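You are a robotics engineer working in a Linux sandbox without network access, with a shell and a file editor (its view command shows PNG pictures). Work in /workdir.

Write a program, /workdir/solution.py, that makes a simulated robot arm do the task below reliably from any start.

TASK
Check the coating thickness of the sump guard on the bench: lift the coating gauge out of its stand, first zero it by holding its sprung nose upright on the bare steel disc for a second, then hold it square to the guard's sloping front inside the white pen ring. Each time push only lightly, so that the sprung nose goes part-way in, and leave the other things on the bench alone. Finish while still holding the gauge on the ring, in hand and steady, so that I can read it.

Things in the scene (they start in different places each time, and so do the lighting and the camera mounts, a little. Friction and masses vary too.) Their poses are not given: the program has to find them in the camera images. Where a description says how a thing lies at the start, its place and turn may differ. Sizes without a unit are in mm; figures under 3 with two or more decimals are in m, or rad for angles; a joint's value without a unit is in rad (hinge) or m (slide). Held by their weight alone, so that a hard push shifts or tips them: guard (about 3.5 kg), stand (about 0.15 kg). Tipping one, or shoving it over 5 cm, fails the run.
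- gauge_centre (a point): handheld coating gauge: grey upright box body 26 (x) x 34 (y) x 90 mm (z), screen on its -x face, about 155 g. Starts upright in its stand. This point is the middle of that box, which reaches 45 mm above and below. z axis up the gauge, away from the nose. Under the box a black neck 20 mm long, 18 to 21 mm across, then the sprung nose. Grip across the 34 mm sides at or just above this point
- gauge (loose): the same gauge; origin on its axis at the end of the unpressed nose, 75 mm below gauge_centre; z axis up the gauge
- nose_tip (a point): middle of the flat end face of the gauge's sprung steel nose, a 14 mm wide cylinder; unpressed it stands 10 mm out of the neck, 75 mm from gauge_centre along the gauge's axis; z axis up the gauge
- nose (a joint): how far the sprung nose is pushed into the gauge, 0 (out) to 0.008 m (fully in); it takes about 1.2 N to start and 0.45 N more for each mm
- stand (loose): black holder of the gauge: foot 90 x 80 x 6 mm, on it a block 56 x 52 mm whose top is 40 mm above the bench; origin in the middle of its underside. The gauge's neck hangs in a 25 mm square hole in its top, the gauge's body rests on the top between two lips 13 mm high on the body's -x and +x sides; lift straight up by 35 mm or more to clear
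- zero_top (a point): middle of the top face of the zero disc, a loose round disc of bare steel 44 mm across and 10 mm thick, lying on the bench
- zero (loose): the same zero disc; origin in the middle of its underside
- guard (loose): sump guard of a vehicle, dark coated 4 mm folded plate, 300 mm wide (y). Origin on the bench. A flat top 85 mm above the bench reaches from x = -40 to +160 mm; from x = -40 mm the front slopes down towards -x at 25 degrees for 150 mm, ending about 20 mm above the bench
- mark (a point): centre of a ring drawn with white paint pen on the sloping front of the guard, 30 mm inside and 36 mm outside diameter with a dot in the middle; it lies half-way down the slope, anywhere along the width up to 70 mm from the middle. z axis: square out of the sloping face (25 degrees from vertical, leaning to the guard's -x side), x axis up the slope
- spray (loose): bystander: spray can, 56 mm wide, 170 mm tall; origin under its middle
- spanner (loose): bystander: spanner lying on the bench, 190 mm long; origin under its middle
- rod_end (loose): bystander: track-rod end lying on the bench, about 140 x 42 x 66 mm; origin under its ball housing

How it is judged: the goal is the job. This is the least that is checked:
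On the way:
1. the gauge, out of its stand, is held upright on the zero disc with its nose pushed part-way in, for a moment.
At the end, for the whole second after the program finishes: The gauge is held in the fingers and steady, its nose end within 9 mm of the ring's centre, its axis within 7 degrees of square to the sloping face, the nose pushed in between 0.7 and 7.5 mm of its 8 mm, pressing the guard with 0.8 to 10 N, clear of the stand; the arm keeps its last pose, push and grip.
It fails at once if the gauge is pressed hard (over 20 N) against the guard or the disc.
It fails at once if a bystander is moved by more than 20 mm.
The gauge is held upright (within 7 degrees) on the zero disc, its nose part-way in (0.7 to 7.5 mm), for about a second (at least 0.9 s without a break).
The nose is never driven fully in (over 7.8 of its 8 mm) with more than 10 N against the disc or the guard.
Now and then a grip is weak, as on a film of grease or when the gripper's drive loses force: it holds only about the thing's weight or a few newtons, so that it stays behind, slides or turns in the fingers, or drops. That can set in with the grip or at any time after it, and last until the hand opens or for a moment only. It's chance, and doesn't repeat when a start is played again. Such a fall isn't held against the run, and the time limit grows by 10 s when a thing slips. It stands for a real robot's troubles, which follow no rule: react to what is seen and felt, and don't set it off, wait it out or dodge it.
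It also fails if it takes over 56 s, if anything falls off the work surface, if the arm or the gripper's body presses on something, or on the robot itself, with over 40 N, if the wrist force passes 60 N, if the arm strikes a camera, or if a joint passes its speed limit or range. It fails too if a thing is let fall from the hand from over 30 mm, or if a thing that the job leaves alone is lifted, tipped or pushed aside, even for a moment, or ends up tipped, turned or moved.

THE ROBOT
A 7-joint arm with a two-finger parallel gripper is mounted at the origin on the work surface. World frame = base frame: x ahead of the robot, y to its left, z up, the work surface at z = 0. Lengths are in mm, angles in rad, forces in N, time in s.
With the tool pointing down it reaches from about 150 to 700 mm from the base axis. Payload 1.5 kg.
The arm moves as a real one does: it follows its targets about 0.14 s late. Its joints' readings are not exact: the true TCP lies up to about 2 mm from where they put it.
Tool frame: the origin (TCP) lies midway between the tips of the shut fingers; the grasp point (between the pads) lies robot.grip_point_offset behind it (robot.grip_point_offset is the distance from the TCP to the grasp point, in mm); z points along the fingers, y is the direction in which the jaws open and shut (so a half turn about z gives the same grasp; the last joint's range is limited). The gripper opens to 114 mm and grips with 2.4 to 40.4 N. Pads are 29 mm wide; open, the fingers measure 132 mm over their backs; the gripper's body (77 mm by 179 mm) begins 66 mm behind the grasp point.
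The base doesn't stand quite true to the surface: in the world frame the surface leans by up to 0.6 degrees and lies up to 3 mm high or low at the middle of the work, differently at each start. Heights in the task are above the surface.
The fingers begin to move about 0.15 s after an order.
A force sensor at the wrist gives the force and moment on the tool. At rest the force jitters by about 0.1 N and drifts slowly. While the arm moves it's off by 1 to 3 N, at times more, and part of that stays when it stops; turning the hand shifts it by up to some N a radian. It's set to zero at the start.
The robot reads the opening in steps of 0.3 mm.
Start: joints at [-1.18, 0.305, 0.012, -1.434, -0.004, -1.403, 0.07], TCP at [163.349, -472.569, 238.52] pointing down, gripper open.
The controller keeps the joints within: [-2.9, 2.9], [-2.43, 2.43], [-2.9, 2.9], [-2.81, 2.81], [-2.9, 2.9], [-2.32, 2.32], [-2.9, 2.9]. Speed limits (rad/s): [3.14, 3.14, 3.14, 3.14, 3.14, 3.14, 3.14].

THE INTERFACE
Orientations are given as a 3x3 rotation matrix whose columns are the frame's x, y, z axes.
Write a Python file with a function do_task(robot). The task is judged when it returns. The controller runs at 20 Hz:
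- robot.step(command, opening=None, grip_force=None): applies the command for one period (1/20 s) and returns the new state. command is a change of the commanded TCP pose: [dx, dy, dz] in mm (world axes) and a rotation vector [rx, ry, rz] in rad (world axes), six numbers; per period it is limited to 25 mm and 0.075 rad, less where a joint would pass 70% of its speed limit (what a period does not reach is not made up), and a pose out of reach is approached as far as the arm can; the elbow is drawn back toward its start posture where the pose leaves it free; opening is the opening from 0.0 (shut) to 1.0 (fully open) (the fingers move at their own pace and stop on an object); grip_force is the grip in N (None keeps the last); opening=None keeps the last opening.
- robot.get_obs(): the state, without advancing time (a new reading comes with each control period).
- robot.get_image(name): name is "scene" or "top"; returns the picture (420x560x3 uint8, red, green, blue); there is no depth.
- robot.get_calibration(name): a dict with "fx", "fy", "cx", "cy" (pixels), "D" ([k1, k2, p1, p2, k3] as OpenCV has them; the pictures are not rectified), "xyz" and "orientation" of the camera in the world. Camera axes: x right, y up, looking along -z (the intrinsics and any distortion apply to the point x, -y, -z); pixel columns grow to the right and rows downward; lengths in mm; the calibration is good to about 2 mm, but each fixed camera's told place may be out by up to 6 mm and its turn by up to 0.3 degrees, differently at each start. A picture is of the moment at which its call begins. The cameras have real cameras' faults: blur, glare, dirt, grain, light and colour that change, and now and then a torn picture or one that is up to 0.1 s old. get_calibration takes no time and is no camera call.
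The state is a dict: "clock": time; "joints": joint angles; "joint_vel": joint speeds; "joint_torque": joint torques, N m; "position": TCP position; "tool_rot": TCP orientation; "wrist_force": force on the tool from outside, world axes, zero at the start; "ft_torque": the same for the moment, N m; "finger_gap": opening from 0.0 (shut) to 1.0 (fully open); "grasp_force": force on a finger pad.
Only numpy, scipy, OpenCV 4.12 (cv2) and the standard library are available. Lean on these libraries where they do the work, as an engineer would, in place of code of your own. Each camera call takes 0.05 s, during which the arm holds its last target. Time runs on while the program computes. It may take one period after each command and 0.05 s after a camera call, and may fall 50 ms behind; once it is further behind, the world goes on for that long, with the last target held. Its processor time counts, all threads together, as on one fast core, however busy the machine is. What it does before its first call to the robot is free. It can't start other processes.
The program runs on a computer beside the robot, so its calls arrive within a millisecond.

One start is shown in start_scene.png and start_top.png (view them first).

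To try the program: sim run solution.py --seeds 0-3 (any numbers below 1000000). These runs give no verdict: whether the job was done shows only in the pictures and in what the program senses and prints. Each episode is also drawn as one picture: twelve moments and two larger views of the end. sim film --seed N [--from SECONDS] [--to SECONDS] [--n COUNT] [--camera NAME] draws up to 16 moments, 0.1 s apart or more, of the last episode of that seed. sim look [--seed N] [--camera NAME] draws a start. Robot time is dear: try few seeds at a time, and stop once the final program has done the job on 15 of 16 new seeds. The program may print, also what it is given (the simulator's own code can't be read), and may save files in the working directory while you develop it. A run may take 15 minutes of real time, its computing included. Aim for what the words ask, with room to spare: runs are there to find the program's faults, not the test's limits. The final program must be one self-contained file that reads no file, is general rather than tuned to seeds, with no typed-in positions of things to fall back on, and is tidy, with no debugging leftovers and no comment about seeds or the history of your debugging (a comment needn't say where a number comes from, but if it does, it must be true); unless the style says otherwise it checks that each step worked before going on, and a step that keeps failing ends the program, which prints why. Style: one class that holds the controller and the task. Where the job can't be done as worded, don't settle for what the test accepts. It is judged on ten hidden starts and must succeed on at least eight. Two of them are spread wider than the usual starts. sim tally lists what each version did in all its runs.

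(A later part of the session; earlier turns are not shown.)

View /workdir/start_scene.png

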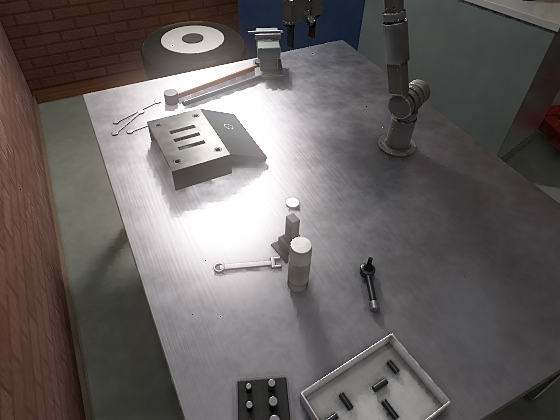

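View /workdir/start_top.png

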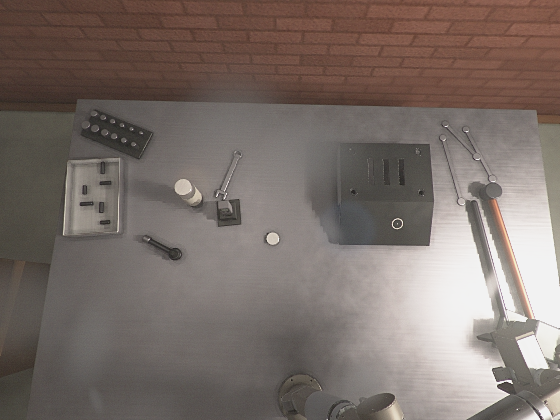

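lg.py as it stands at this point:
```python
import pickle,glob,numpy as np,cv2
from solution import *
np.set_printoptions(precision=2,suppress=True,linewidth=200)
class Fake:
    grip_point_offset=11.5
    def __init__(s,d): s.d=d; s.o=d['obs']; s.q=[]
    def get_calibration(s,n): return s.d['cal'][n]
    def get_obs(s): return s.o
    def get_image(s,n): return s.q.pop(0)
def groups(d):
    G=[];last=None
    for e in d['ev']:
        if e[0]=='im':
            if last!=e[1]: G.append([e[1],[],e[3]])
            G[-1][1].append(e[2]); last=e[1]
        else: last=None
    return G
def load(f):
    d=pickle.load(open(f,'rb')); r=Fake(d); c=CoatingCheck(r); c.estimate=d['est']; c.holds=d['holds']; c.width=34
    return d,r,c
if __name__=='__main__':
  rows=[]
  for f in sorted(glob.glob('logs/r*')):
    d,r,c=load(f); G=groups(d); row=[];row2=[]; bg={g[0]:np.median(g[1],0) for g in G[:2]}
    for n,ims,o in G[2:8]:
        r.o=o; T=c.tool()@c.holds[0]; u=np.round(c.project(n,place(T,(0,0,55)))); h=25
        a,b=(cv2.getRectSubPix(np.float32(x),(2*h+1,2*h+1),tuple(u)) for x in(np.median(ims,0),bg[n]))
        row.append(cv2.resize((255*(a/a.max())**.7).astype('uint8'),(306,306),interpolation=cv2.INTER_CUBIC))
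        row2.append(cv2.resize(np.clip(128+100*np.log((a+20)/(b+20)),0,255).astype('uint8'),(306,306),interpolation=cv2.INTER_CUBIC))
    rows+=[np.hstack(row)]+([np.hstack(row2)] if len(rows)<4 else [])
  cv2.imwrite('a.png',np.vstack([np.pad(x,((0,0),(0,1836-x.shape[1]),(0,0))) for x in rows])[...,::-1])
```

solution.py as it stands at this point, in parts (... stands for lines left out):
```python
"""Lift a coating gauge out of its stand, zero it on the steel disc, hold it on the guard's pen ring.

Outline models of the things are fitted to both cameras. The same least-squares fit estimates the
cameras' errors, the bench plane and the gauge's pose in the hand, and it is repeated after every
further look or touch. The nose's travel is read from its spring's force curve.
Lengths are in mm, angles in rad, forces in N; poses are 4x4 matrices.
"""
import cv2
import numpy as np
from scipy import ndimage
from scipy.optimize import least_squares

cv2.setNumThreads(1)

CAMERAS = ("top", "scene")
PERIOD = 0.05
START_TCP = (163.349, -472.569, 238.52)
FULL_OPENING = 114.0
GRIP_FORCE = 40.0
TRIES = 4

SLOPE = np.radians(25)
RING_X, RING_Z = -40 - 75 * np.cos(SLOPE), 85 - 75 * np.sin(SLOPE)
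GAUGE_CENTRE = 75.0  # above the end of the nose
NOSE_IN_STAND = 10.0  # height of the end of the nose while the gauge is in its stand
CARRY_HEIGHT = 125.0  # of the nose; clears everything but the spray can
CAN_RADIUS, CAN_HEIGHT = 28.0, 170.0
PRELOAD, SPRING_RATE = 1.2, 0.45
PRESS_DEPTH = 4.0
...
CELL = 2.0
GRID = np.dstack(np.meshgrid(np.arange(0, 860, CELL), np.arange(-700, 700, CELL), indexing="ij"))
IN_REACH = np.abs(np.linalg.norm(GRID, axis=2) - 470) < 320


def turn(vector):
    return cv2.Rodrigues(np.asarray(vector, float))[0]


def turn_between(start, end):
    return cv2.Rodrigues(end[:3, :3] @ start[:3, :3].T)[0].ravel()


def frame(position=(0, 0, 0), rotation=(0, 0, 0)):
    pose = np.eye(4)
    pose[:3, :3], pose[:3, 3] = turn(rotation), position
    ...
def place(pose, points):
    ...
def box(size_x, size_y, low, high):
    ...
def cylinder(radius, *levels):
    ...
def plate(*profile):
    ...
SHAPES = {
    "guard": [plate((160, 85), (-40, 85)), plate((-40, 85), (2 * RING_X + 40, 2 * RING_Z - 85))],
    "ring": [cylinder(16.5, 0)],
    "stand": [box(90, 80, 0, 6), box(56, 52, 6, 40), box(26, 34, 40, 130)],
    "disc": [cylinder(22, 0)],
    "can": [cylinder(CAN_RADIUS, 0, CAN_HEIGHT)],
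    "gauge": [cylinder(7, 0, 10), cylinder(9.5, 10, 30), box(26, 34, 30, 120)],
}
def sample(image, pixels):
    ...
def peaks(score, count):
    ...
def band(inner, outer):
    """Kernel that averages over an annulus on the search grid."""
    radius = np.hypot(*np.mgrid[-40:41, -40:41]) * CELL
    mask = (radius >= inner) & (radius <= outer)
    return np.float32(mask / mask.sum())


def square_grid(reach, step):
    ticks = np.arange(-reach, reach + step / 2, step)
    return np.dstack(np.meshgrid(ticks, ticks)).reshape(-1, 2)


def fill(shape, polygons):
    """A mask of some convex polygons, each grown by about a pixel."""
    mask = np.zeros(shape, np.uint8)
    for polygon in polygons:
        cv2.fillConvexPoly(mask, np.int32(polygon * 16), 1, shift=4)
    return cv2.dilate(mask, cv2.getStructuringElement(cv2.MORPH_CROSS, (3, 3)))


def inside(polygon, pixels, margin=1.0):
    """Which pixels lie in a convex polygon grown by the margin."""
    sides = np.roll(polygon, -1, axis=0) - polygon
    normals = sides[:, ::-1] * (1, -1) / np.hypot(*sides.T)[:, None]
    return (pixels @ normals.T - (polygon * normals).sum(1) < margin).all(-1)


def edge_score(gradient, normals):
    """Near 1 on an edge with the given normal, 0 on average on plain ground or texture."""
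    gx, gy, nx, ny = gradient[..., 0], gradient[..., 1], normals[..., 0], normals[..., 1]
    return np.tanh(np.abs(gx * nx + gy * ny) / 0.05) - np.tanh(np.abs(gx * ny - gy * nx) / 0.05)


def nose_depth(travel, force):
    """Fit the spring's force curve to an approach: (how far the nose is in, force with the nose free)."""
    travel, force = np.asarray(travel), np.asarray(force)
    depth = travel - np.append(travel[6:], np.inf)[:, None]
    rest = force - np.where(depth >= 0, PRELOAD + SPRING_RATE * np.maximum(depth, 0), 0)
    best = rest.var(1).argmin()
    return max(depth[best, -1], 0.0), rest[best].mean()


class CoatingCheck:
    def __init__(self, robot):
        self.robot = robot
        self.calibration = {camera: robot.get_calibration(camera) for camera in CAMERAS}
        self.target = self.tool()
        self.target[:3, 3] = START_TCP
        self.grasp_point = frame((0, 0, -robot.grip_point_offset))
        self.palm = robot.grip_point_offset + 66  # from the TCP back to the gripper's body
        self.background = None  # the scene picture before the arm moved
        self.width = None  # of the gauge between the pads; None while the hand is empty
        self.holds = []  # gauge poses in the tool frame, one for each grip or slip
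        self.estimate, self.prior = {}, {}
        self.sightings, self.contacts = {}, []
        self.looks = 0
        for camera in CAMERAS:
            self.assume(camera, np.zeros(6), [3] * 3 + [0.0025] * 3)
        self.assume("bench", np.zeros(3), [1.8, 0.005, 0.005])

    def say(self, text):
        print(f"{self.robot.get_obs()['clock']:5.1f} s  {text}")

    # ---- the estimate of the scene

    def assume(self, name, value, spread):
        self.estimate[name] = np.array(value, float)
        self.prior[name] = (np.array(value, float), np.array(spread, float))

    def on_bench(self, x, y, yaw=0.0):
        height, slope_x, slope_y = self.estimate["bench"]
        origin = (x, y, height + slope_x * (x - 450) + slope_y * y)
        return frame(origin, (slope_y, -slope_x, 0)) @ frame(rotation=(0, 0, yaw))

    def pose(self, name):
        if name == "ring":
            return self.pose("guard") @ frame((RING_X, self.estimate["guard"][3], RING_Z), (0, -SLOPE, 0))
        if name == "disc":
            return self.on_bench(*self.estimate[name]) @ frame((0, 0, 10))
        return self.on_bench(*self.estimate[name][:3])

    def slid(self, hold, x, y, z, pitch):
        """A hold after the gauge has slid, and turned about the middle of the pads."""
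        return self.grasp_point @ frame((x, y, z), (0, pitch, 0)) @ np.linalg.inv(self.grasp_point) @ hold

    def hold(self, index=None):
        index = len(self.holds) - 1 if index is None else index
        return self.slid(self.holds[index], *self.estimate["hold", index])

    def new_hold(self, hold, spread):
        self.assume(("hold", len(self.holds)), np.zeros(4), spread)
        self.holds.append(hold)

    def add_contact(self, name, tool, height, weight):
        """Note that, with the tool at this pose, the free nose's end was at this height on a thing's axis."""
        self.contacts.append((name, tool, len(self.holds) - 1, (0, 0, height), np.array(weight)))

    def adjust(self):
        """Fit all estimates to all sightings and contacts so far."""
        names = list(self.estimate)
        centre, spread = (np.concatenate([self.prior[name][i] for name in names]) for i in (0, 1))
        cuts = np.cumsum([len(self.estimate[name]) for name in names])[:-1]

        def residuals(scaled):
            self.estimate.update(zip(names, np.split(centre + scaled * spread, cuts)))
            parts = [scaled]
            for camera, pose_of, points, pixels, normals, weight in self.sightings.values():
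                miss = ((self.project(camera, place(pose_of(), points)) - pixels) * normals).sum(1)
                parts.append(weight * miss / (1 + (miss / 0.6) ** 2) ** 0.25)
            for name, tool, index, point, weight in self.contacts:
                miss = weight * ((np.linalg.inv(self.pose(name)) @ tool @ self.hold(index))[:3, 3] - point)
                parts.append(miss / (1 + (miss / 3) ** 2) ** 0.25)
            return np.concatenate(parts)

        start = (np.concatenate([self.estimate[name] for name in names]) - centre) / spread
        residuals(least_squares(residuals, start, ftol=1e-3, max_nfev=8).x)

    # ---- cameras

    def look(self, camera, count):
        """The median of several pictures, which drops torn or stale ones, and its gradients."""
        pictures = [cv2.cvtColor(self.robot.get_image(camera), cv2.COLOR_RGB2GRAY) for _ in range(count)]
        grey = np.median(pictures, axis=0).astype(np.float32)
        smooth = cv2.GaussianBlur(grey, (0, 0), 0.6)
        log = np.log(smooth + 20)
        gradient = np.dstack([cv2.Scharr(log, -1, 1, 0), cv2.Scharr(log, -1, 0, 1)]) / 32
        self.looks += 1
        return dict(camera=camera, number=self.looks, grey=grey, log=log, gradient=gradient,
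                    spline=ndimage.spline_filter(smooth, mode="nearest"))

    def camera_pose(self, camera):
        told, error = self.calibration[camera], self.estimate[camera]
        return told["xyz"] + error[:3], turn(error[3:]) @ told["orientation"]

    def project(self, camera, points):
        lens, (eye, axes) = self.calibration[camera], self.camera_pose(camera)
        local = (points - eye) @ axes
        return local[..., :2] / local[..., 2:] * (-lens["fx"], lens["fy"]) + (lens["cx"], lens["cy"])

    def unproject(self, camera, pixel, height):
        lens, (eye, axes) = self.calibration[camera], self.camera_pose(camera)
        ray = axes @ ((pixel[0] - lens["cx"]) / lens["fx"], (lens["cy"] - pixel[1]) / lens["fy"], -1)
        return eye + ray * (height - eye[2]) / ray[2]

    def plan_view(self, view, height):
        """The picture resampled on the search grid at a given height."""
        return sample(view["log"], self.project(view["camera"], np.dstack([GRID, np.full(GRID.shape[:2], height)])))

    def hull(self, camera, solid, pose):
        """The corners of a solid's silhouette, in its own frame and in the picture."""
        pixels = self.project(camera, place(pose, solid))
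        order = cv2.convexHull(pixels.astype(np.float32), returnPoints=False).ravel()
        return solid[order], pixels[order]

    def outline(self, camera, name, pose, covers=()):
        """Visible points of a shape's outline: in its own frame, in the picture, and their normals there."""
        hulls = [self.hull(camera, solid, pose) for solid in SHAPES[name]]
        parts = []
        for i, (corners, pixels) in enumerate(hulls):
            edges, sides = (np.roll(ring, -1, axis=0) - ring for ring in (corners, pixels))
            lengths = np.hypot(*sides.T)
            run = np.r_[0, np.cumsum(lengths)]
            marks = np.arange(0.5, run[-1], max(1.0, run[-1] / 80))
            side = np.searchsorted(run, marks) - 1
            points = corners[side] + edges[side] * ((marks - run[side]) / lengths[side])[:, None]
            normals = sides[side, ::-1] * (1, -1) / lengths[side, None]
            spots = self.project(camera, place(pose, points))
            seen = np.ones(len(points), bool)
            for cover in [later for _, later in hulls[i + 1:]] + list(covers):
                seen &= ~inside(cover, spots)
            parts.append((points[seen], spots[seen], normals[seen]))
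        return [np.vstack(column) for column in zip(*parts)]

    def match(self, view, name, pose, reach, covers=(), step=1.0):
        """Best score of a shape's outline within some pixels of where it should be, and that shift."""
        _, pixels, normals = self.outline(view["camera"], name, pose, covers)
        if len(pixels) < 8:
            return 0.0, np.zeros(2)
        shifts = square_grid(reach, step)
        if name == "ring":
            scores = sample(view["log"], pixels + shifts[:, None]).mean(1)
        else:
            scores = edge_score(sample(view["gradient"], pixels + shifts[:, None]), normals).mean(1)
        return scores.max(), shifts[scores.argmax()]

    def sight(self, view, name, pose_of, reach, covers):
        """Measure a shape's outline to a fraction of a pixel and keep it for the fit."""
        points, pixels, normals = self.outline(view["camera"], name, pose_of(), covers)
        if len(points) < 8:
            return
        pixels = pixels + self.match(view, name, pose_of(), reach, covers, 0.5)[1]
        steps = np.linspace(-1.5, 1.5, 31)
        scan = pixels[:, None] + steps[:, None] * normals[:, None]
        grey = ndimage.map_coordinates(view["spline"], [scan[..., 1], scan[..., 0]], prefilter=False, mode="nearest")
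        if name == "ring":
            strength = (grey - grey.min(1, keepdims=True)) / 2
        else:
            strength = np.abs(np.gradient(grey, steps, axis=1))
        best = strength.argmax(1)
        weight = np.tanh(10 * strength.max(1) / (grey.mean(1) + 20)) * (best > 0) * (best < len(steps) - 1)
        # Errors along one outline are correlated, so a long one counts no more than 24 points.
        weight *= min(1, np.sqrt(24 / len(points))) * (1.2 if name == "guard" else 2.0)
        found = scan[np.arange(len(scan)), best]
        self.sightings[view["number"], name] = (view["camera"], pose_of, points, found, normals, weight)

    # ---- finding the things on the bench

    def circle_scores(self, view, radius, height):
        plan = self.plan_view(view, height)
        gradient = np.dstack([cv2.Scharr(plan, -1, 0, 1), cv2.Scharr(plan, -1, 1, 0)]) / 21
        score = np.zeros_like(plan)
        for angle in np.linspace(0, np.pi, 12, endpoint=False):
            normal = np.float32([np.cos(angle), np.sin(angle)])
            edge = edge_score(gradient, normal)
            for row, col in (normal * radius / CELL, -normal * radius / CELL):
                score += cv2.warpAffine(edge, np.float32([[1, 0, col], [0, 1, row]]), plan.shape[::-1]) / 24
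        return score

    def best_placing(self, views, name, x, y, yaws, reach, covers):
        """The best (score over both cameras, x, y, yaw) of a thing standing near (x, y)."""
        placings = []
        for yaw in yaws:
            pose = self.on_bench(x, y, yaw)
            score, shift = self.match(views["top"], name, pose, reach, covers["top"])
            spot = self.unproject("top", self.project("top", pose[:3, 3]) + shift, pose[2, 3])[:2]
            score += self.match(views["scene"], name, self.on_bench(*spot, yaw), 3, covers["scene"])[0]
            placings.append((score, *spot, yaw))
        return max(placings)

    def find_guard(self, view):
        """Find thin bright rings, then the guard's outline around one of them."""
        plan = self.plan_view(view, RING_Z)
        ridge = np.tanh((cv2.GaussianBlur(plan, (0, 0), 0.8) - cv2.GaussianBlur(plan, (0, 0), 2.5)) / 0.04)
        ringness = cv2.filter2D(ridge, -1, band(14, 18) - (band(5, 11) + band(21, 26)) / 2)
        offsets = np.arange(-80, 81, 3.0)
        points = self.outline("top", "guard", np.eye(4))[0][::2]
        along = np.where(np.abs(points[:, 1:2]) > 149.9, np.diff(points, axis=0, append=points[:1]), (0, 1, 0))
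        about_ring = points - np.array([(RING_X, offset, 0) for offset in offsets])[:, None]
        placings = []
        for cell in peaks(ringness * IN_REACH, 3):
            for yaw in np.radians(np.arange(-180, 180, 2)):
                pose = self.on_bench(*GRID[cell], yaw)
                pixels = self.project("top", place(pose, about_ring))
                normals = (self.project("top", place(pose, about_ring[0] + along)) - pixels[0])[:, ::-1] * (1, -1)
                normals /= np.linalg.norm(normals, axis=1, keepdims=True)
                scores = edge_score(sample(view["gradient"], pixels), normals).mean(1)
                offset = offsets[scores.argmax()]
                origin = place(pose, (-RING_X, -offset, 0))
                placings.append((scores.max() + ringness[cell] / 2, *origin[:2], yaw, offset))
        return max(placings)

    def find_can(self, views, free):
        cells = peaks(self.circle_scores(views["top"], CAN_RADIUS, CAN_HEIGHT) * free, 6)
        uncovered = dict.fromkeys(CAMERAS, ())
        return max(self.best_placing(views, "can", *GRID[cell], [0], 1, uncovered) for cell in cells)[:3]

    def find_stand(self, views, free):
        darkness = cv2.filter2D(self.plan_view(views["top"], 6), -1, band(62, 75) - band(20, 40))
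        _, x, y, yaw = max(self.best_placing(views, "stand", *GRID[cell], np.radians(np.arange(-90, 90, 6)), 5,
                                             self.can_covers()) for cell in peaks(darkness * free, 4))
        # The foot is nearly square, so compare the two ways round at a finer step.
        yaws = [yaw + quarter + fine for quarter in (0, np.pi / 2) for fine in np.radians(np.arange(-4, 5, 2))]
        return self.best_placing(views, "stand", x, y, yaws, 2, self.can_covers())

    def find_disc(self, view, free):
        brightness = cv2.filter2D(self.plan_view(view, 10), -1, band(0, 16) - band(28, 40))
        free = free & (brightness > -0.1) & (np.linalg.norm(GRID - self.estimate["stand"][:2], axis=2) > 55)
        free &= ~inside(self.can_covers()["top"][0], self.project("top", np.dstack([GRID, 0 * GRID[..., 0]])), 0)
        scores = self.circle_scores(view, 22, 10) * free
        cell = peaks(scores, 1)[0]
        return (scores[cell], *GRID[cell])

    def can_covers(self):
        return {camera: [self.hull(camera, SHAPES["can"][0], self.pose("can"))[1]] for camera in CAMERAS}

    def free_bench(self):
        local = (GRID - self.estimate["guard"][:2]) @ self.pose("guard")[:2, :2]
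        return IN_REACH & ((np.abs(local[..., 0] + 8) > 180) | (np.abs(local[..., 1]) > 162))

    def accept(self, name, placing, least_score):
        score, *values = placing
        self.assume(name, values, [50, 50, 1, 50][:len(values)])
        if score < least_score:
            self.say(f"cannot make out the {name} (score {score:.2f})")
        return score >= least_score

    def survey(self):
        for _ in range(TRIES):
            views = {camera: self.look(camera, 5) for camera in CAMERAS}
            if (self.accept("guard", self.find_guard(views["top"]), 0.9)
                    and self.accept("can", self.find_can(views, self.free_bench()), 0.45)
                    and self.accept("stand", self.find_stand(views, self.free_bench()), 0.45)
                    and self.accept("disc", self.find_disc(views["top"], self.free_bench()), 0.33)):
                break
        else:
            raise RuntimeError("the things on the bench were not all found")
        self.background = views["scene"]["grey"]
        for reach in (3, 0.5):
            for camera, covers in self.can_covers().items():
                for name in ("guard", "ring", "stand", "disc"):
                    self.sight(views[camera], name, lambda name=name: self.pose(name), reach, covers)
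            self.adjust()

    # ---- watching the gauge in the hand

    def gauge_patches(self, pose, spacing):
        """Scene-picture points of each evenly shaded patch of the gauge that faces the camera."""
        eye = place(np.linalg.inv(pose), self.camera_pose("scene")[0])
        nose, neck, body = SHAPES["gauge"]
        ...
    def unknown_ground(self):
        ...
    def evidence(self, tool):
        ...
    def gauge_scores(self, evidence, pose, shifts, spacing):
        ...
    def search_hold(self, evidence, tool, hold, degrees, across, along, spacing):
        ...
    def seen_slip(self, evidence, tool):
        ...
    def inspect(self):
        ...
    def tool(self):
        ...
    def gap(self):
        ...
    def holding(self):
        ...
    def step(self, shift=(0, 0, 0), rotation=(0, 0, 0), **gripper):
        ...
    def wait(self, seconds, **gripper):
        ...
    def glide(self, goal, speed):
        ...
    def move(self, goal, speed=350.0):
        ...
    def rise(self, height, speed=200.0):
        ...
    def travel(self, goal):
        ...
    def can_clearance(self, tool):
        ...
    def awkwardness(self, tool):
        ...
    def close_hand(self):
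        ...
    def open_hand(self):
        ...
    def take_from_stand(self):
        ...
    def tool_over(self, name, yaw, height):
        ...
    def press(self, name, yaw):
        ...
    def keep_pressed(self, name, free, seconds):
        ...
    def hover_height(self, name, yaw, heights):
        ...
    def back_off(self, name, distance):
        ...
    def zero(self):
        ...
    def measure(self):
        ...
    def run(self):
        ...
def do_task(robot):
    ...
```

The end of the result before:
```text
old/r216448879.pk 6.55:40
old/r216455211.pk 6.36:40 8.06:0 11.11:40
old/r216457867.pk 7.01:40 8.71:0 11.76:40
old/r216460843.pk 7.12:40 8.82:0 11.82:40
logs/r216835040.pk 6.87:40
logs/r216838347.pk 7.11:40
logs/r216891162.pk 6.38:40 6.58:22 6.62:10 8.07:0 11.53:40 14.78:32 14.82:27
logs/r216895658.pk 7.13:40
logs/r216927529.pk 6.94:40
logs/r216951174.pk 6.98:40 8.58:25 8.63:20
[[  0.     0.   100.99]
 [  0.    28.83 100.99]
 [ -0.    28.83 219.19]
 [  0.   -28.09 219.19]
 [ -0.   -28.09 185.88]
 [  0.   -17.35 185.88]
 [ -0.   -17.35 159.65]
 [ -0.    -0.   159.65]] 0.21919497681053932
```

```bash
cd /workdir; python3 - <<'E'
s=open('solution.py').read()
a=s.index('    # ---- watching the gauge')
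s=s[:a]+'''    # ---- seeing the gauge against the start pictures

    def gauge_patches(self, camera, pose, spacing):
        """Picture points of each evenly shaded patch of the gauge, and of a band around its silhouette."""
        eye = place(np.linalg.inv(pose), self.camera_pose(camera)[0])
        nose, neck, body = SHAPES["gauge"]
        nearest = body[np.linalg.norm(body - eye, axis=1).argmin()]
        faces = [body[body[:, axis] == nearest[axis]] for axis in range(3)]
        panel = box(0, 27, 45, 99) + (nearest[0], 0, 0)
        front_to_back = [panel, *faces, neck, nose] if eye[2] > 30 else [nose, neck, panel, *faces]
        hulls = [self.hull(camera, solid, pose)[1] for solid in front_to_back]
        low, high = np.vstack(hulls).min(0) - 4, np.vstack(hulls).max(0) + 4
        pixels = np.mgrid[low[0]:high[0]:spacing, low[1]:high[1]:spacing].reshape(2, -1).T
        distances = np.array([outside(hull, pixels) for hull in hulls])
        owner, distance = (distances < 0).argmax(0), distances.min(0)
        patches = [pixels[(distance < 0) & (owner == i)] for i in range(len(hulls))]
        return [patch for patch in patches if len(patch) > 3], pixels[(distance > 1.5) & (distance < 3.5)]

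    def unknown_ground(self, camera):
        """Silhouettes within which the start picture says nothing about where the gauge is now."""
        return [self.hull(camera, SHAPES["stand"][2], self.pose("stand"))[1], *self.can_covers()[camera]]

    def evidence(self, view, hidden=(), neutral=()):
        """Per pixel: its grey level, how badly it fits the start picture, and whether it counts."""
        camera, grey = view["camera"], view["grey"] + 5
        background = self.background[camera] + 5
        # Changes of light and flicker bands are taken out row by row.
        change = grey - background * np.median((grey / background)[:, 140:420], axis=1, keepdims=True)
        scale = 4 + 2 * np.median(np.abs(change))
        misfit = np.log1p((change / scale) ** 2)
        misfit = np.where(fill(grey.shape, neutral), np.minimum(misfit, 1), misfit)
        counts = 1 - fill(grey.shape, [*hidden, *self.unknown_ground(camera)])
        return camera, np.dstack([grey / scale, misfit, counts]).astype(np.float32)

    def held_evidence(self, tool):
        """Evidence from a fresh scene picture, without the gripper's body and fingers."""
        side = np.sign(place(np.linalg.inv(tool), self.camera_pose("scene")[0])[1])
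        near, far = (self.hull("scene", box(29, 11, -self.palm, 0) + (0, way * (self.width / 2 + 5.5), 0), tool)[1]
                     for way in (side, -side))
        hand = self.hull("scene", box(60, 179, -self.palm - 70, -self.palm), tool)[1]
        return self.evidence(self.look("scene", 3), [near, hand], [far])

    def gauge_scores(self, evidence, pose, shifts, spacing):
        """For each shift in the picture, how much better the gauge explains it than the background alone."""
        camera, layers = evidence
        patches, surround = self.gauge_patches(camera, pose, spacing)
        _, misfit, counts = np.moveaxis(sample(layers, surround + shifts[:, None]), -1, 0)
        scores = -(np.maximum(misfit - 1, 0) * counts).sum(1)  # a soft shadow has no clean surround
        for patch in patches:
            grey, misfit, counts = np.moveaxis(sample(layers, patch + shifts[:, None]), -1, 0)
            shade = (grey * counts).sum(1, keepdims=True) / (counts.sum(1, keepdims=True) + 1e-3)
            scores += ((misfit - np.log1p((grey - shade) ** 2 / 2) - 0.5) * counts).sum(1)
        return scores * spacing ** 2

    def best_gauge_pose(self, evidences, poses, slides, spacing, discount=1.0):
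        """The best (score, pose) among some poses of the gauge, each tried with slides along its own axes."""
        best = (-np.inf, None)
        for pose in poses:
            scores = 0
            for evidence in evidences:
                shifts = self.project(evidence[0], place(pose, slides)) - self.project(evidence[0], pose[:3, 3])
                scores = scores + self.gauge_scores(evidence, pose, shifts, spacing) * discount
            if scores.max() > best[0]:
                best = (scores.max(), pose @ frame(slides[scores.argmax()]))
        return best

    def held_shift(self, evidence, pose):
        """The best score near the gauge's expected place, the picture shift, and the shift's two directions."""
        nose, top = self.project("scene", place(pose, [(0, 0, 0), (0, 0, 100)]))
        along = (top - nose) / np.linalg.norm(top - nose)
        directions = np.array([(along[1], -along[0]), along])
        shifts = combinations(np.arange(-1, 1.1, 0.2), np.arange(-2, 2.1, 0.4)) @ directions
        scores = self.gauge_scores(evidence, pose, shifts, 0.5)
        return scores.max(), shifts[scores.argmax()], directions

    def seen_slip(self, evidence, tool):
        """The new hold if the picture shows that the gauge has moved in the fingers, otherwise None."""
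        hold = self.hold()
        unmoved = self.held_shift(evidence, tool @ hold)[0]
        score, moved = 0, hold
        for degrees, slides, spacing in ((range(-60, 61, 4), combinations((-8, -4, 0, 4, 8), [0], range(-48, 25, 3)), 1.0),
                                         (range(-4, 5), combinations(range(-3, 4), [0], range(-3, 4)), 0.5)):
            poses = [tool @ self.slid(moved, 0, 0, 0, pitch) for pitch in np.radians(degrees)]
            # The gauge turns far more readily than it slides sideways.
            score, pose = self.best_gauge_pose([evidence], poses, slides, spacing, 1 - 0.01 * np.abs(slides[:, 0]))
            moved = np.linalg.inv(tool) @ pose
        self.say(f"DBG unmoved {unmoved:.0f} moved {score:.0f} shift {(moved - hold)[:3, 3]} {np.degrees(turn_between(hold, moved)[1]):.0f}")
        if score > 1.07 * max(unmoved, 0) + 20 and np.linalg.norm((moved - hold)[:3, 3]) > 4:
            return moved
        return None

    def inspect(self, confirming=False):
        """Look at the held gauge: follow any slip, and tie the scene camera to the arm."""
        tool = self.tool()
        evidence = self.held_evidence(tool)
        moved = self.seen_slip(evidence, tool)
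        self.check_held()
        if moved is not None and not confirming:
            # A shadow can pass for the gauge, but hardly from a second place as well.
            here = self.target.copy()
            self.move(frame((0, 0, 50)) @ here)
            self.inspect(confirming=True)
            self.move(here, 150.0)
            return
        if moved is not None:
            self.turned |= np.linalg.norm(turn_between(self.hold(), moved)) > np.radians(3.5)
            shift = np.linalg.norm((moved - self.hold())[:3, 3])
            self.new_hold(moved, (2, 0.5, 5, 0.04))
        score, shift_seen, directions = self.held_shift(evidence, tool @ self.hold())
        self.say(f"DBG shift {directions @ shift_seen}")
        if score > 20:
            index, points = len(self.holds) - 1, np.array([(0, 0, 30.0)] * 2)
            pixels = self.project("scene", place(tool @ self.hold(), points)) + shift_seen
            # Only one end of the gauge shows, so its place along its own axis is the less certain.
            weight = np.array([2.5, 0.5]) * np.tanh(score / 100)
            self.sightings[self.looks, "gauge"] = ("scene", lambda: tool @ self.hold(index), points, pixels,
                                                   directions, weight)
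            self.adjust()
        if moved is not None:
            raise RuntimeError(f"the gauge has slipped in the fingers, by {shift:.0f} mm at its nose")

    def surface_at(self, pixel):
        """A frame on the face of the guard, or else on the bench, that a top-camera pixel looks at."""
        eye = self.camera_pose("top")[0]
        ray = self.unproject("top", pixel, 0) - eye
        guard = self.pose("guard")
        for face, half_size in ((guard @ frame((60, 0, 85)), (100, 150)),
                                (guard @ frame((RING_X, 0, RING_Z), (0, -SLOPE, 0)), (75, 150)),
                                (self.on_bench(0, 0), (np.inf, np.inf))):
            point = eye + ray * ((face[:3, 3] - eye) @ face[:3, 2] + 15) / (ray @ face[:3, 2])
            spot = place(np.linalg.inv(face), point)[:2]
            if (np.abs(spot) < half_size).all():
                return face @ frame((*spot, 0))

    def find_fallen_gauge(self, views):
        """The pose of the gauge lying on its side, x axis up, or None if it is not seen lying anywhere."""
        evidences = [self.evidence(views[camera]) for camera in CAMERAS]
        layers = evidences[0][1]
        pixels = self.project("top", np.dstack([GRID, np.full(GRID.shape[:2], 30)]))
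        change = sample(cv2.GaussianBlur(layers[..., 1] * layers[..., 2], (0, 0), 5), pixels)
        lying = frame((0, 0, 15), (0, -np.pi / 2, 0)) @ frame((0, 0, -GAUGE_CENTRE))
        centre = frame((0, 0, GAUGE_CENTRE))
        found = []
        for cell in peaks(change * (IN_REACH & (GRID[..., 0] > LOOKOUT[0] + 50)), 4):
            surface = self.surface_at(pixels[cell])
            poses = [surface @ frame(rotation=(0, 0, yaw)) @ lying for yaw in np.radians(range(0, 360, 12))]
            slides = combinations([0], range(-15, 16, 5), range(-30, 31, 5))
            _, pose = self.best_gauge_pose(evidences, poses, slides, 1.0)
            poses = [pose @ centre @ frame(rotation=(yaw, 0, 0)) @ np.linalg.inv(centre)
                     for yaw in np.radians(range(-9, 10, 3))]
            score, pose = self.best_gauge_pose(evidences, poses, combinations([0], range(-4, 5), range(-6, 7, 2)), 0.7)
            # Where the gauge's shadow has gone there is change, but no edge.
            edges = np.mean([self.match(views[camera], "gauge", pose, 1)[0] for camera in CAMERAS])
            self.say(f"DBG fallen {score:.0f} {edges:.2f} {pose[:3, 3]} {pose[:3, 2]}")
            if score > 60 and edges > 0.15:
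                found.append((score * edges, pose))
        return max(found, key=lambda entry: entry[0])[1] if found else None

    # ---- moving

    def tool(self):
        state = self.robot.get_obs()
        pose = frame(state["position"])
        pose[:3, :3] = state["tool_rot"]
        return pose

    def gap(self):
        return self.robot.get_obs()["finger_gap"] * FULL_OPENING

    def firm(self):
        return self.robot.get_obs()["grasp_force"] > 0.75 * GRIP_FORCE

    def check_held(self):
        if self.width is not None and self.gap() < 20:
            self.width = None
            raise RuntimeError("the gauge has slipped out of the fingers")

    def step(self, shift=(0, 0, 0), rotation=(0, 0, 0), **gripper):
        """Move the target for one period and return the wrist force."""
        self.target[:3, 3] += shift
        self.target[:3, :3] = turn(rotation) @ self.target[:3, :3]
        force = self.robot.step(np.r_[shift, rotation], **gripper)["wrist_force"]
        self.check_held()
        return force

    def wait(self, seconds, **gripper):
        """Hold still and return the mean wrist force over the second half of the time."""
        forces = [self.step(**gripper) for _ in range(round(seconds / PERIOD))]
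        return np.mean(forces[len(forces) // 2:], axis=0)

    def glide(self, goal, speed, force_limit=15.0):
        """Lead the target smoothly to a pose. Stops and returns False if the hand meets resistance."""
        shift, rotation = goal[:3, 3] - self.target[:3, 3], turn_between(self.target, goal)
        seconds = max(1.5 * np.linalg.norm(shift) / speed, 1.5 * np.linalg.norm(rotation), 0.15)
        phase = np.linspace(0, 1, int(seconds / PERIOD) + 2)
        start_force = self.robot.get_obs()["wrist_force"]
        for share in np.diff(phase * phase * (3 - 2 * phase)):
            if np.linalg.norm(self.step(shift * share, rotation * share) - start_force) > force_limit:
                self.step(np.clip((self.tool() - self.target)[:3, 3], -14, 14))
                return False
        return True

    def move(self, goal, speed=350.0):
        """Go to a pose, come to rest, and check that the arm is there."""
        for _ in range(3):
            if not self.glide(goal, speed):
                raise RuntimeError("the hand ran into something")
            for seconds in (0.3, 0.5):
                self.wait(seconds)
                tool = self.tool()
                if np.linalg.norm((tool - goal)[:3, 3]) < 4 and np.linalg.norm(turn_between(tool, goal)) < 0.02:
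                    return
            self.target = tool
        raise RuntimeError("the arm cannot reach its goal")

    def rise(self, height):
        """Go straight up until the tool, and the gauge if it is held, are at least this high."""
        lowest = min(self.target[2, 3], (self.target @ self.hold())[2, 3] if self.width else np.inf)
        if lowest < height - 15 and not self.glide(frame((0, 0, height - lowest)) @ self.target, 200.0):
            raise RuntimeError("the hand is caught on something")

    def travel(self, goal):
        """Cross the bench to a pose, over the spray can if that is near the way."""
        self.rise(CARRY_HEIGHT)
        way = np.linspace(self.target[:2, 3], goal[:2, 3], 50)
        if np.linalg.norm(way - self.estimate["can"], axis=1).min() < CAN_RADIUS + 60:
            self.rise(CAN_HEIGHT + 45)
            self.move(frame((0, 0, max(self.target[2, 3] - goal[2, 3], 0))) @ goal)
        self.move(goal)

    def clearance(self, tool):
        """Least distance from the gripper's body and the wrist to the can, the guard and the stand."""
        guard = combinations(range(-175, 161, 15), range(-150, 151, 15), [0])
        guard[:, 2] = 85 + np.minimum(guard[:, 0] + 40, 0) * np.tan(SLOPE)
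        obstacles = np.vstack([place(self.pose("guard"), guard), place(self.pose("stand"), box(56, 52, 0, 53)),
                               place(self.pose("can"), cylinder(CAN_RADIUS, *np.linspace(20, CAN_HEIGHT, 7)))])
        local = place(np.linalg.inv(tool), obstacles) + (0, 0, self.palm + 150)
        return np.linalg.norm(np.maximum(np.abs(local) - (38.5, 89.5, 150), 0), axis=1).min()

    def awkwardness(self, tool):
        """Cost of a tool pose: far from pointing down, hiding the gauge, near an obstacle or a joint's limit."""
        joints = rough_joints(tool)
        strain = np.maximum(np.abs(joints) - 0.85 * JOINT_LIMITS, 0).sum()
        strain += np.maximum(0.3 + joints[[3, 5]], 0).sum()  # elbow or wrist nearly straight
        towards_camera = self.camera_pose("scene")[0] - tool[:3, 3]
        return (0.5 * np.linalg.norm(turn_between(frame(rotation=(np.pi, 0, 0)), tool))
                - tool[:3, 2] @ towards_camera / np.linalg.norm(towards_camera)
                + 10 * strain + max(abs(joints[6] - self.robot.get_obs()["joints"][6]) - 2, 0)
                + 0.1 * max(20 - self.clearance(tool), 0))

    # ---- taking the gauge

    def open_hand(self):
        self.width, self.turned = None, False
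        self.wait(0.7, opening=APPROACH_OPENING / FULL_OPENING)

    def pinch(self, above_centre=0.0, pitch=0.0):
        """The hold with the pads' middle on the gauge's axis and the gauge pitched between them."""
        return self.grasp_point @ frame(rotation=(0, pitch, 0)) @ frame((0, 0, GAUGE_CENTRE + above_centre), (np.pi, 0, 0))

    def grip(self, tool):
        """Close the hand at a pose and check, by the gauge's weight and the pads' force, that it comes along."""
        for _ in range(TRIES):
            self.move(tool, 180.0)
            empty = self.wait(0.2)[2]
            for _ in range(30):
                self.step(opening=0.0, grip_force=GRIP_FORCE)
                if self.gap() < 20 or self.robot.get_obs()["grasp_force"] > 5:
                    break
            self.wait(0.3)
            closed, gap = self.tool(), self.gap()
            if not 23 < gap < 37:
                raise RuntimeError(f"the fingers closed to {gap:.0f} mm, which is not the gauge")
            self.glide(frame((0, 0, 8)) @ tool, 40.0)
            weight = empty - self.wait(0.4)[2]
            if weight > 0.9 and self.firm():
                self.width = 34 if gap > 30 else 26
                self.say(f"holding the gauge: {gap:.0f} mm, {weight:.1f} N")
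                return closed
            self.say(f"the grip is weak (it lifts {weight:.1f} N); taking it again")
            self.glide(tool, 40.0, 4.0)
            self.open_hand()
        raise RuntimeError("the grip stays weak")

    def take_from_stand(self):
        seat = self.pose("stand") @ frame((0, 0, NOSE_IN_STAND))
        grips = []
        for yaw in (0, np.pi):
            for above_centre in (2, 14, 27):  # higher only where the gripper's body must clear the can
                hold = self.pinch(above_centre)
                tool = seat @ frame(rotation=(0, 0, yaw)) @ np.linalg.inv(hold)
                grips.append((self.awkwardness(tool) + 0.02 * above_centre, tool, hold))
        _, tool, hold = min(grips, key=lambda grip: grip[0])
        if np.linalg.norm((self.target - tool)[:3, 3]) > 50:
            self.travel(frame((0, 0, 90)) @ tool)
        closed = self.grip(tool)
        if self.width == 26:
            self.glide(tool, 40.0, 4.0)
            self.open_hand()
            self.estimate["stand"][2] += np.pi / 2
            self.assume("stand", self.estimate["stand"], (50, 50, 1))
            self.forget("stand")
            self.rise(CAN_HEIGHT)
            raise RuntimeError("the gauge stands a quarter turn from how it looked")
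        self.new_hold(hold, (4, 0.5, 3, 0.015))
        self.add_contact("stand", closed, NOSE_IN_STAND, (1.0, 0, 1.0))
        self.seat = (closed, len(self.holds) - 1)
        self.rise(CARRY_HEIGHT)

    def take_fallen(self, gauge):
        """Grip a lying gauge with the tool leaning towards its top end, so that it can be stood up again."""
        grips = []
        for lean in np.radians((45, 30, 15)):
            for way in (1, -1):
                raised = frame((6 * way, 0, 0))  # keeps the fingertips off the surface
                hold = self.pinch(0, way * (np.pi / 2 - lean))
                for roll in (0, np.pi):
                    tool = frame(6 * gauge[:3, 0]) @ gauge @ frame(rotation=(0, 0, roll)) @ np.linalg.inv(hold)
                    if tool[:3, 2] @ gauge[:3, 0] < 0:
                        grips.append((self.awkwardness(tool) - 1.5 * lean, tool))
        tool = min(grips, key=lambda grip: grip[0])[1]
        self.travel(frame((0, 0, CARRY_HEIGHT)) @ tool)
        self.move(frame((0, 0, 35)) @ tool, 200.0)
        self.seat = None
        closed = self.grip(tool)
        # The fingers' gap tells which side the gauge lay on, and so the height of its axis.
        axis_height, roll = (13, 0) if self.width == 34 else (17, np.pi / 2)
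        hold = np.linalg.inv(tool) @ gauge @ frame((axis_height - 15, 0, 0), (0, 0, roll))
        self.new_hold(np.linalg.inv(closed) @ tool @ hold, (3, 1, 3, 0.02))
        self.rise(CARRY_HEIGHT)

    def fetch(self):
        """Take the gauge from its stand or, if it has been lost, from wherever it is now."""
        self.step(opening=APPROACH_OPENING / FULL_OPENING)
        self.width, self.turned, fallen = None, False, None
        if not self.in_stand:
            self.rise(CAN_HEIGHT + 45)
            self.travel(frame(LOOKOUT, (np.pi, 0, 0)))
            views = {camera: self.look(camera, 3) for camera in CAMERAS}
            fallen = self.find_fallen_gauge(views)
            score, *disc = self.find_disc(views["top"], self.free_bench())
            if not self.zeroed and score > 0.42 and np.linalg.norm(disc - self.estimate["disc"]) > 6:
                self.forget("disc")
                self.assume("disc", disc, (50, 50))
        self.in_stand = False
        if fallen is None:
            self.take_from_stand()
        else:
            self.say("the gauge lies on its side; picking it up")
            self.take_fallen(fallen)

    def needs_regrip(self):
        """Whether the grip is bad and there is a stand to go back to, and time for it."""
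        time_left = TIME_LIMIT - self.robot.get_obs()["clock"]
        return (self.turned or not self.firm()) and self.seat is not None and time_left > (21 if self.zeroed else 31)

    def check_grip(self):
        if self.needs_regrip():
            raise RuntimeError("the grip has gone weak")

    def put_back(self):
        """Lower the gauge into its stand and let go, so that it can be gripped afresh."""
        closed, index = self.seat
        seat = closed @ self.hold(index)
        self.travel(frame((0, 0, CARRY_HEIGHT + 40)) @ seat @ np.linalg.inv(self.hold()))
        self.inspect()
        tool = seat @ np.linalg.inv(self.hold())
        self.move(frame((0, 0, 48)) @ tool, 250.0)
        self.wait(0.2)
        self.glide(frame((0, 0, -1)) @ tool, 50.0, 3.5)
        self.wait(0.2)
        short = (self.tool() - tool)[2, 3]
        self.say(f"DBG short {short:.1f}")
        if short > 16:
            self.seat = None
            raise RuntimeError("the gauge does not go back into its stand; carrying on with this grip")
        self.open_hand()
        self.in_stand = True

    # ---- zeroing and measuring

    def tool_over(self, name, yaw, height):
        """The tool pose that holds the gauge square to the disc or the ring, its nose at a height above it."""
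        return self.pose(name) @ frame((0, 0, height), (0, 0, yaw)) @ np.linalg.inv(self.hold())

    def plan_approach(self, name, heights):
        """The handiest turn about the gauge's axis, and the first height from which the camera sees its nose."""
        yaw = min(np.radians(range(-180, 180, 15)), key=lambda yaw: self.awkwardness(self.tool_over(name, yaw, 0)))
        for height in heights:
            axis = self.project("scene", place(self.pose(name), [(0, 0, height + z) for z in range(-10, 61, 10)]))
            if all(outside(cover, axis).min() > 6 for cover in self.unknown_ground("scene")):
                break
        return yaw, height

    def press(self, name, yaw):
        """Lower the nose until it is half-way in. Returns the axial force with the nose free."""
        axis = self.pose(name)[:3, 2]
        surface = self.tool_over(name, yaw, 0)[:3, 3] @ axis
        self.glide(self.tool_over(name, yaw, self.target[:3, 3] @ axis - surface), 50.0)
        self.wait(0.2)
        travel, force = [], []
        while (height := self.target[:3, 3] @ axis - surface) > -16:
            force.append(self.step(-np.interp(height, (7, 14), (0.4, 1.0)) * axis) @ axis)
            travel.append(surface - self.tool()[:3, 3] @ axis)
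            depth, free = nose_depth(travel[-36:], force[-36:])
            if depth >= PRESS_DEPTH - 1.2 and np.mean(force[-2:]) - free > 1.7:
                touch = frame(depth * axis) @ self.tool()
                self.step(((touch - self.target)[:3, 3] @ axis - PRESS_DEPTH) * axis)
                if 1.8 < self.wait(0.3) @ axis - free < 4.6:
                    beyond = travel[-1] - depth
                    self.say(f"touched the {name} {beyond:+.1f} mm beyond where it was expected")
                    if abs(beyond) > 5:  # more than the cameras can be out: the gauge has slid
                        self.new_hold(self.hold() @ frame((0, 0, beyond)), (1, 0.5, 3, 0.02))
                    self.add_contact(name, touch, 0, (0, 0, 1.2))
                    return free
            if force[-1] - min(force[-36:]) > 5.5:
                break
        self.back_off(name, 40)
        raise RuntimeError(f"did not feel the nose spring on the {name}")

    def keep_pressed(self, name, free, seconds):
        """Trim the push until the nose has stayed part-way in for some time."""
        axis = self.pose(name)[:3, 2]
        loads, steady, trim = [], 0, 0.0
        for _ in range(round((seconds + 2.5) / PERIOD)):
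            loads.append(self.step(-trim * axis) @ axis - free)
            load = np.mean(loads[-4:])
            trim = 0.1 * (load < 2.1) - 0.1 * (load > 4.0)
            steady = steady + 1 if 1.8 < load < 4.3 else 0
            if steady * PERIOD >= seconds:
                self.say(f"held on the {name} with {load:.1f} N")
                return
        self.back_off(name, 40)
        raise RuntimeError(f"the push on the {name} did not settle")

    def back_off(self, name, distance):
        self.move(frame(distance * self.pose(name)[:3, 2]) @ self.target, 200.0)

    def zero(self):
        yaw, hover = self.plan_approach("disc", (115, 150, 185, 220, 255))
        self.travel(self.tool_over("disc", yaw, hover))
        self.check_grip()
        self.inspect()
        self.move(self.tool_over("disc", yaw, 28), 250.0)
        self.keep_pressed("disc", self.press("disc", yaw), 1.3)
        before = self.hold()
        self.back_off("disc", hover)
        try:
            self.inspect()
        finally:
            self.zeroed = np.linalg.norm(turn_between(before, self.hold())) < np.radians(5)

    def measure(self):
        yaw, hover = self.plan_approach("ring", (80, 115, 150))
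        self.travel(self.tool_over("ring", yaw, hover))
        self.check_grip()
        self.inspect()
        self.move(self.tool_over("ring", yaw, 28), 150.0)
        self.inspect()
        self.keep_pressed("ring", self.press("ring", yaw), 0.5)
        self.adjust()
        tool = self.tool()
        off_centre = np.linalg.norm((np.linalg.inv(self.pose("ring")) @ tool @ self.hold())[:2, 3])
        moved = self.seen_slip(self.held_evidence(tool), tool)
        self.wait(PERIOD)
        if off_centre > 3.5 or moved is not None:
            self.back_off("ring", 28)
            raise RuntimeError("the gauge is not centred and square on the ring")
        self.measured = True

    def run(self):
        self.survey()
        failures = Counter()
        while not self.measured:
            if self.width is None:
                step = self.fetch
            elif self.needs_regrip():
                step = self.put_back
            else:
                step = self.measure if self.zeroed else self.zero
            try:
                step()
            except RuntimeError as reason:
                self.say(f"{step.__name__}: {reason}")
                failures[step] += 1
                if failures[step] >= TRIES:
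                    raise RuntimeError(f"{step.__name__} failed {TRIES} times, last because {reason}") from reason
        self.say("the gauge is on the ring and can be read")


def do_task(robot):
    try:
        CoatingCheck(robot).run()
    except RuntimeError as reason:
        print("Stopped:", reason)
'''
s=s.replace('''import cv2
''','''from collections import Counter
from itertools import product

import cv2
''',1).replace("from scipy.optimize import least_squares\n","from scipy.optimize import least_squares\nfrom scipy.spatial.transform import Rotation\n")
s=s.replace('''FULL_OPENING = 114.0
''','''LOOKOUT = (230.0, -200.0, 250.0)  # a TCP position from which the arm hides none of the work
JOINT_LIMITS = np.array([2.9, 2.43, 2.9, 2.81, 2.9, 2.32, 2.9])
SHOULDER_HEIGHT, UPPER_ARM, FOREARM, WRIST_TO_TCP = 202.0, 438.0, 372.0, 319.0  # fitted to the arm's readings
FULL_OPENING, APPROACH_OPENING = 114.0, 68.0
''').replace("TRIES = 4\n","TIME_LIMIT = 56.0\nTRIES = 4\n")
a=s.index('def square_grid'); b=s.index('def fill')
s=s[:a]+'''def combinations(*axes):
    return np.array(list(product(*axes)), float)


'''+s[b:]
s=s.replace("shifts = square_grid(reach, step)","shifts = combinations(*[np.arange(-reach, reach + step / 2, step)] * 2)")
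a=s.index('def inside'); b=s.index('def edge_score')
s=s[:a]+'''def outside(polygon, pixels):
    """How far pixels lie outside a convex polygon's sides; negative within it."""
    sides = np.roll(polygon, -1, axis=0) - polygon
    normals = sides[:, ::-1] * (1, -1) / np.hypot(*sides.T)[:, None]
    return (pixels @ normals.T - (polygon * normals).sum(1)).max(-1)


'''+s[b:]
s=s.replace("seen &= ~inside(cover, spots)","seen &= outside(cover, spots) > 1")
s=s.replace('''free &= ~inside(self.can_covers()["top"][0], self.project("top", np.dstack([GRID, 0 * GRID[..., 0]])), 0)''','''free &= outside(self.can_covers()["top"][0], self.project("top", np.dstack([GRID, 0 * GRID[..., 0]]))) > 0''')
s=s.replace('''class CoatingCheck:''','''def rough_joints(tool):
    """Joint angles for a tool pose with the elbow upright, ignoring the links' small sideways offsets."""
    wrist = place(tool, (0, 0, -WRIST_TO_TCP)) - (0, 0, SHOULDER_HEIGHT)
    bend = np.arccos(np.clip((wrist @ wrist - UPPER_ARM ** 2 - FOREARM ** 2) / (2 * UPPER_ARM * FOREARM), -1, 1))
    base = np.arctan2(wrist[1], wrist[0])
    shoulder = (np.arctan2(np.hypot(*wrist[:2]), wrist[2])
                - np.arctan2(FOREARM * np.sin(bend), UPPER_ARM + FOREARM * np.cos(bend)))
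    forearm = turn((0, 0, base)) @ turn((0, shoulder + bend, 0))
    roll, pitch, spin = Rotation.from_matrix(forearm.T @ tool[:3, :3] @ turn((0, 0, np.pi))).as_euler("ZYZ")
    return np.array([base, shoulder, 0, -bend, roll, -pitch, spin])


class CoatingCheck:''')
s=s.replace("self.background = None  # the scene picture before the arm moved","self.background = {}  # the pictures before the arm moved")
s=s.replace('self.background = views["scene"]["grey"]','self.background = {camera: views[camera]["grey"] for camera in CAMERAS}')
s=s.replace('''        self.estimate, self.prior = {}, {}
''','''        self.seat = None  # tool pose and hold with which the gauge left its stand
        self.in_stand, self.turned, self.zeroed, self.measured = True, False, False, False
        self.estimate, self.prior = {}, {}
''')
s=s.replace('''    def on_bench(''','''    def forget(self, name):
        self.sightings = {key: sighting for key, sighting in self.sightings.items() if key[1] != name}
        self.contacts = [contact for contact in self.contacts if contact[0] != name]

    def on_bench(''')
s=s.replace('''                raised = frame((6 * way, 0, 0))  # keeps the fingertips off the surface
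''','')
s=s.replace('''def turn_between(start, end):
    return cv2.Rodrigues(end[:3, :3] @ start[:3, :3].T)[0].ravel()''','''def turn_between(start, end):
    return Rotation.from_matrix(end[:3, :3] @ start[:3, :3].T).as_rotvec()''')
open('solution.py','w').write(s)
E
cat > t4.py <<'E'
from lg import *
import sys
for f in sys.argv[1:]:
    d,r,c=load(f); G=groups(d); print(f)
    c.background={g[0]:np.median([cv2.cvtColor(i,cv2.COLOR_RGB2GRAY) for i in g[1]],0).astype('float32') for g in G[:2]}
    c.holds=c.holds[:1]; c.estimate['hold',0]*=(1,1,0,1)
    for n,ims,o in G[2:7]:
        r.o=o; r.q=list(ims); tool=c.tool(); e=c.held_evidence(tool); m=c.seen_slip(e,tool); s,sh,D=c.held_shift(e,tool@c.hold()); print('      ',D@sh,'SLIP' if m is not None else '')
    print(rough_joints(tool),o['joints'])
E
python3 t4.py logs/r*
```

```text
logs/r216835040.pk
 10.5 s  DBG unmoved 692 moved 686 shift [-0.99  0.    1.01] -0
       [-0.2 -0. ] 
 17.2 s  DBG unmoved 672 moved 665 shift [-0.99 -0.    1.01] 0
       [-0.4 -0. ] 
 20.1 s  DBG unmoved 492 moved 503 shift [ 1.28 -0.   -1.03] 1
       [-0.   0.4] 
 21.3 s  DBG unmoved 416 moved 419 shift [ 0.31  0.   -0.  ] 1
       [-0. -0.] 
 25.5 s  DBG unmoved 223 moved 224 shift [-14.53  -0.    46.24] -7
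       [-0.4 -1.6] 
[-0.54  0.43  0.   -1.72  0.4  -0.66 -0.89] [-0.52  0.42  0.05 -1.71  0.32 -0.66 -0.76]
logs/r216838347.pk
 10.3 s  DBG unmoved 466 moved 470 shift [-0.04 -0.   -4.  ] 0
       [-0.   0.8] 
 17.3 s  DBG unmoved 452 moved 454 shift [-0.02  0.   -2.  ] 0
       [-0.   0.8] 
 20.0 s  DBG unmoved 270 moved 273 shift [-1.27 -0.   -3.99] -1
       [-0.2  1.2] 
 21.2 s  DBG unmoved 113 moved 112 shift [-1.03  0.   -2.99] 0
       [-0.4  0.4] 
 25.5 s  DBG unmoved 97 moved 95 shift [-1.01 -0.   -0.99] 0
       [-0.4  0.4] 
[-0.36  0.31  0.   -1.9  -0.02 -0.51  0.03] [-0.19  0.33 -0.12 -1.89 -0.   -0.51  0.08]
logs/r216891162.pk
 14.9 s  DBG unmoved 536 moved 536 shift [ 0. -0.  0.] -0
       [-0. -0.] 
 23.9 s  DBG unmoved 511 moved 508 shift [ 1.29  0.   -1.01] 1
       [ 0.2 -0. ] 
 26.2 s  DBG unmoved 35 moved 38 shift [ 4.46  0.   -1.11] 5
       [ 0.2 -0. ] 
 27.3 s  DBG unmoved 45 moved 45 shift [ 1.62 -0.   -0.01] 2
       [0.2 0.4] 
 31.8 s  DBG unmoved 45 moved 48 shift [-0.33  0.    1.01] -1
       [-0. -0.] 
[-0.18  0.3   0.   -1.92 -0.21 -0.51  0.42] [ 0.04  0.33 -0.19 -1.91 -0.14 -0.49  0.43]
logs/r216895658.pk
 10.2 s  DBG unmoved 508 moved 503 shift [ 1.15 -0.   -7.05] 1
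       [-0.  2.] 
 17.4 s  DBG unmoved 505 moved 502 shift [ 1.15 -0.   -7.05] 1
       [-0.   1.6] 
 19.8 s  DBG unmoved 326 moved 328 shift [ 2.37 -0.   -6.13] 2
       [0.4 1.6] 
 21.0 s  DBG unmoved 34 moved 274 shift [-83.4    0.    21.68] -38
       [0.4 1.2] SLIP
 25.6 s  DBG unmoved 455 moved 451 shift [ 1.29  0.   -1.05] 1
       [0.2 0.4] 
[-0.55 -0.33  0.   -2.53  1.9  -0.26 -2.05] [-0.11 -0.34 -0.18 -2.47  0.42  0.05 -0.46]
logs/r216927529.pk
 10.2 s  DBG unmoved 177 moved 194 shift [-5.28  0.   -2.  ] -1
       [-1.   1.2] 
 16.3 s  DBG unmoved 190 moved 212 shift [-6.59 -0.   -1.04] -2
       [-1.   1.2] 
 18.5 s  DBG unmoved 146 moved 155 shift [-5.3 -0.  -1. ] -1
       [-1.   0.8] 
 19.7 s  DBG unmoved 69 moved 84 shift [-7.59 -0.   -1.07] -2
       [-1.   0.4] 
 23.8 s  DBG unmoved 28 moved 45 shift [-8.59 -0.   -1.1 ] -2
       [-1.   0.8] 
[-0.03  0.11  0.   -2.18 -0.11 -0.4   0.17] [ 0.27  0.14 -0.21 -2.17 -0.14 -0.39  0.3 ]
logs/r216951174.pk
 10.6 s  DBG unmoved 407 moved 405 shift [-1.29 -0.   -1.99] -1
       [-0.2  0.4] 
 17.5 s  DBG unmoved 397 moved 402 shift [-1.3  -0.   -0.99] -1
       [-0.2  0.4] 
 19.9 s  DBG unmoved 202 moved 204 shift [-0.02  0.   -3.  ] 0
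       [-0.   0.8] 
 21.0 s  DBG unmoved -41 moved 104 shift [-10.98  -0.     2.09] -0
       [-1.  2.] SLIP
 25.1 s  DBG unmoved -112 moved 33 shift [-17.67   0.     0.96] -5
       [-1.  2.] SLIP
[-0.35  0.03  0.   -2.27  0.16 -0.34 -0.23] [-0.04  0.06 -0.2  -2.25  0.02 -0.33  0.  ]
```

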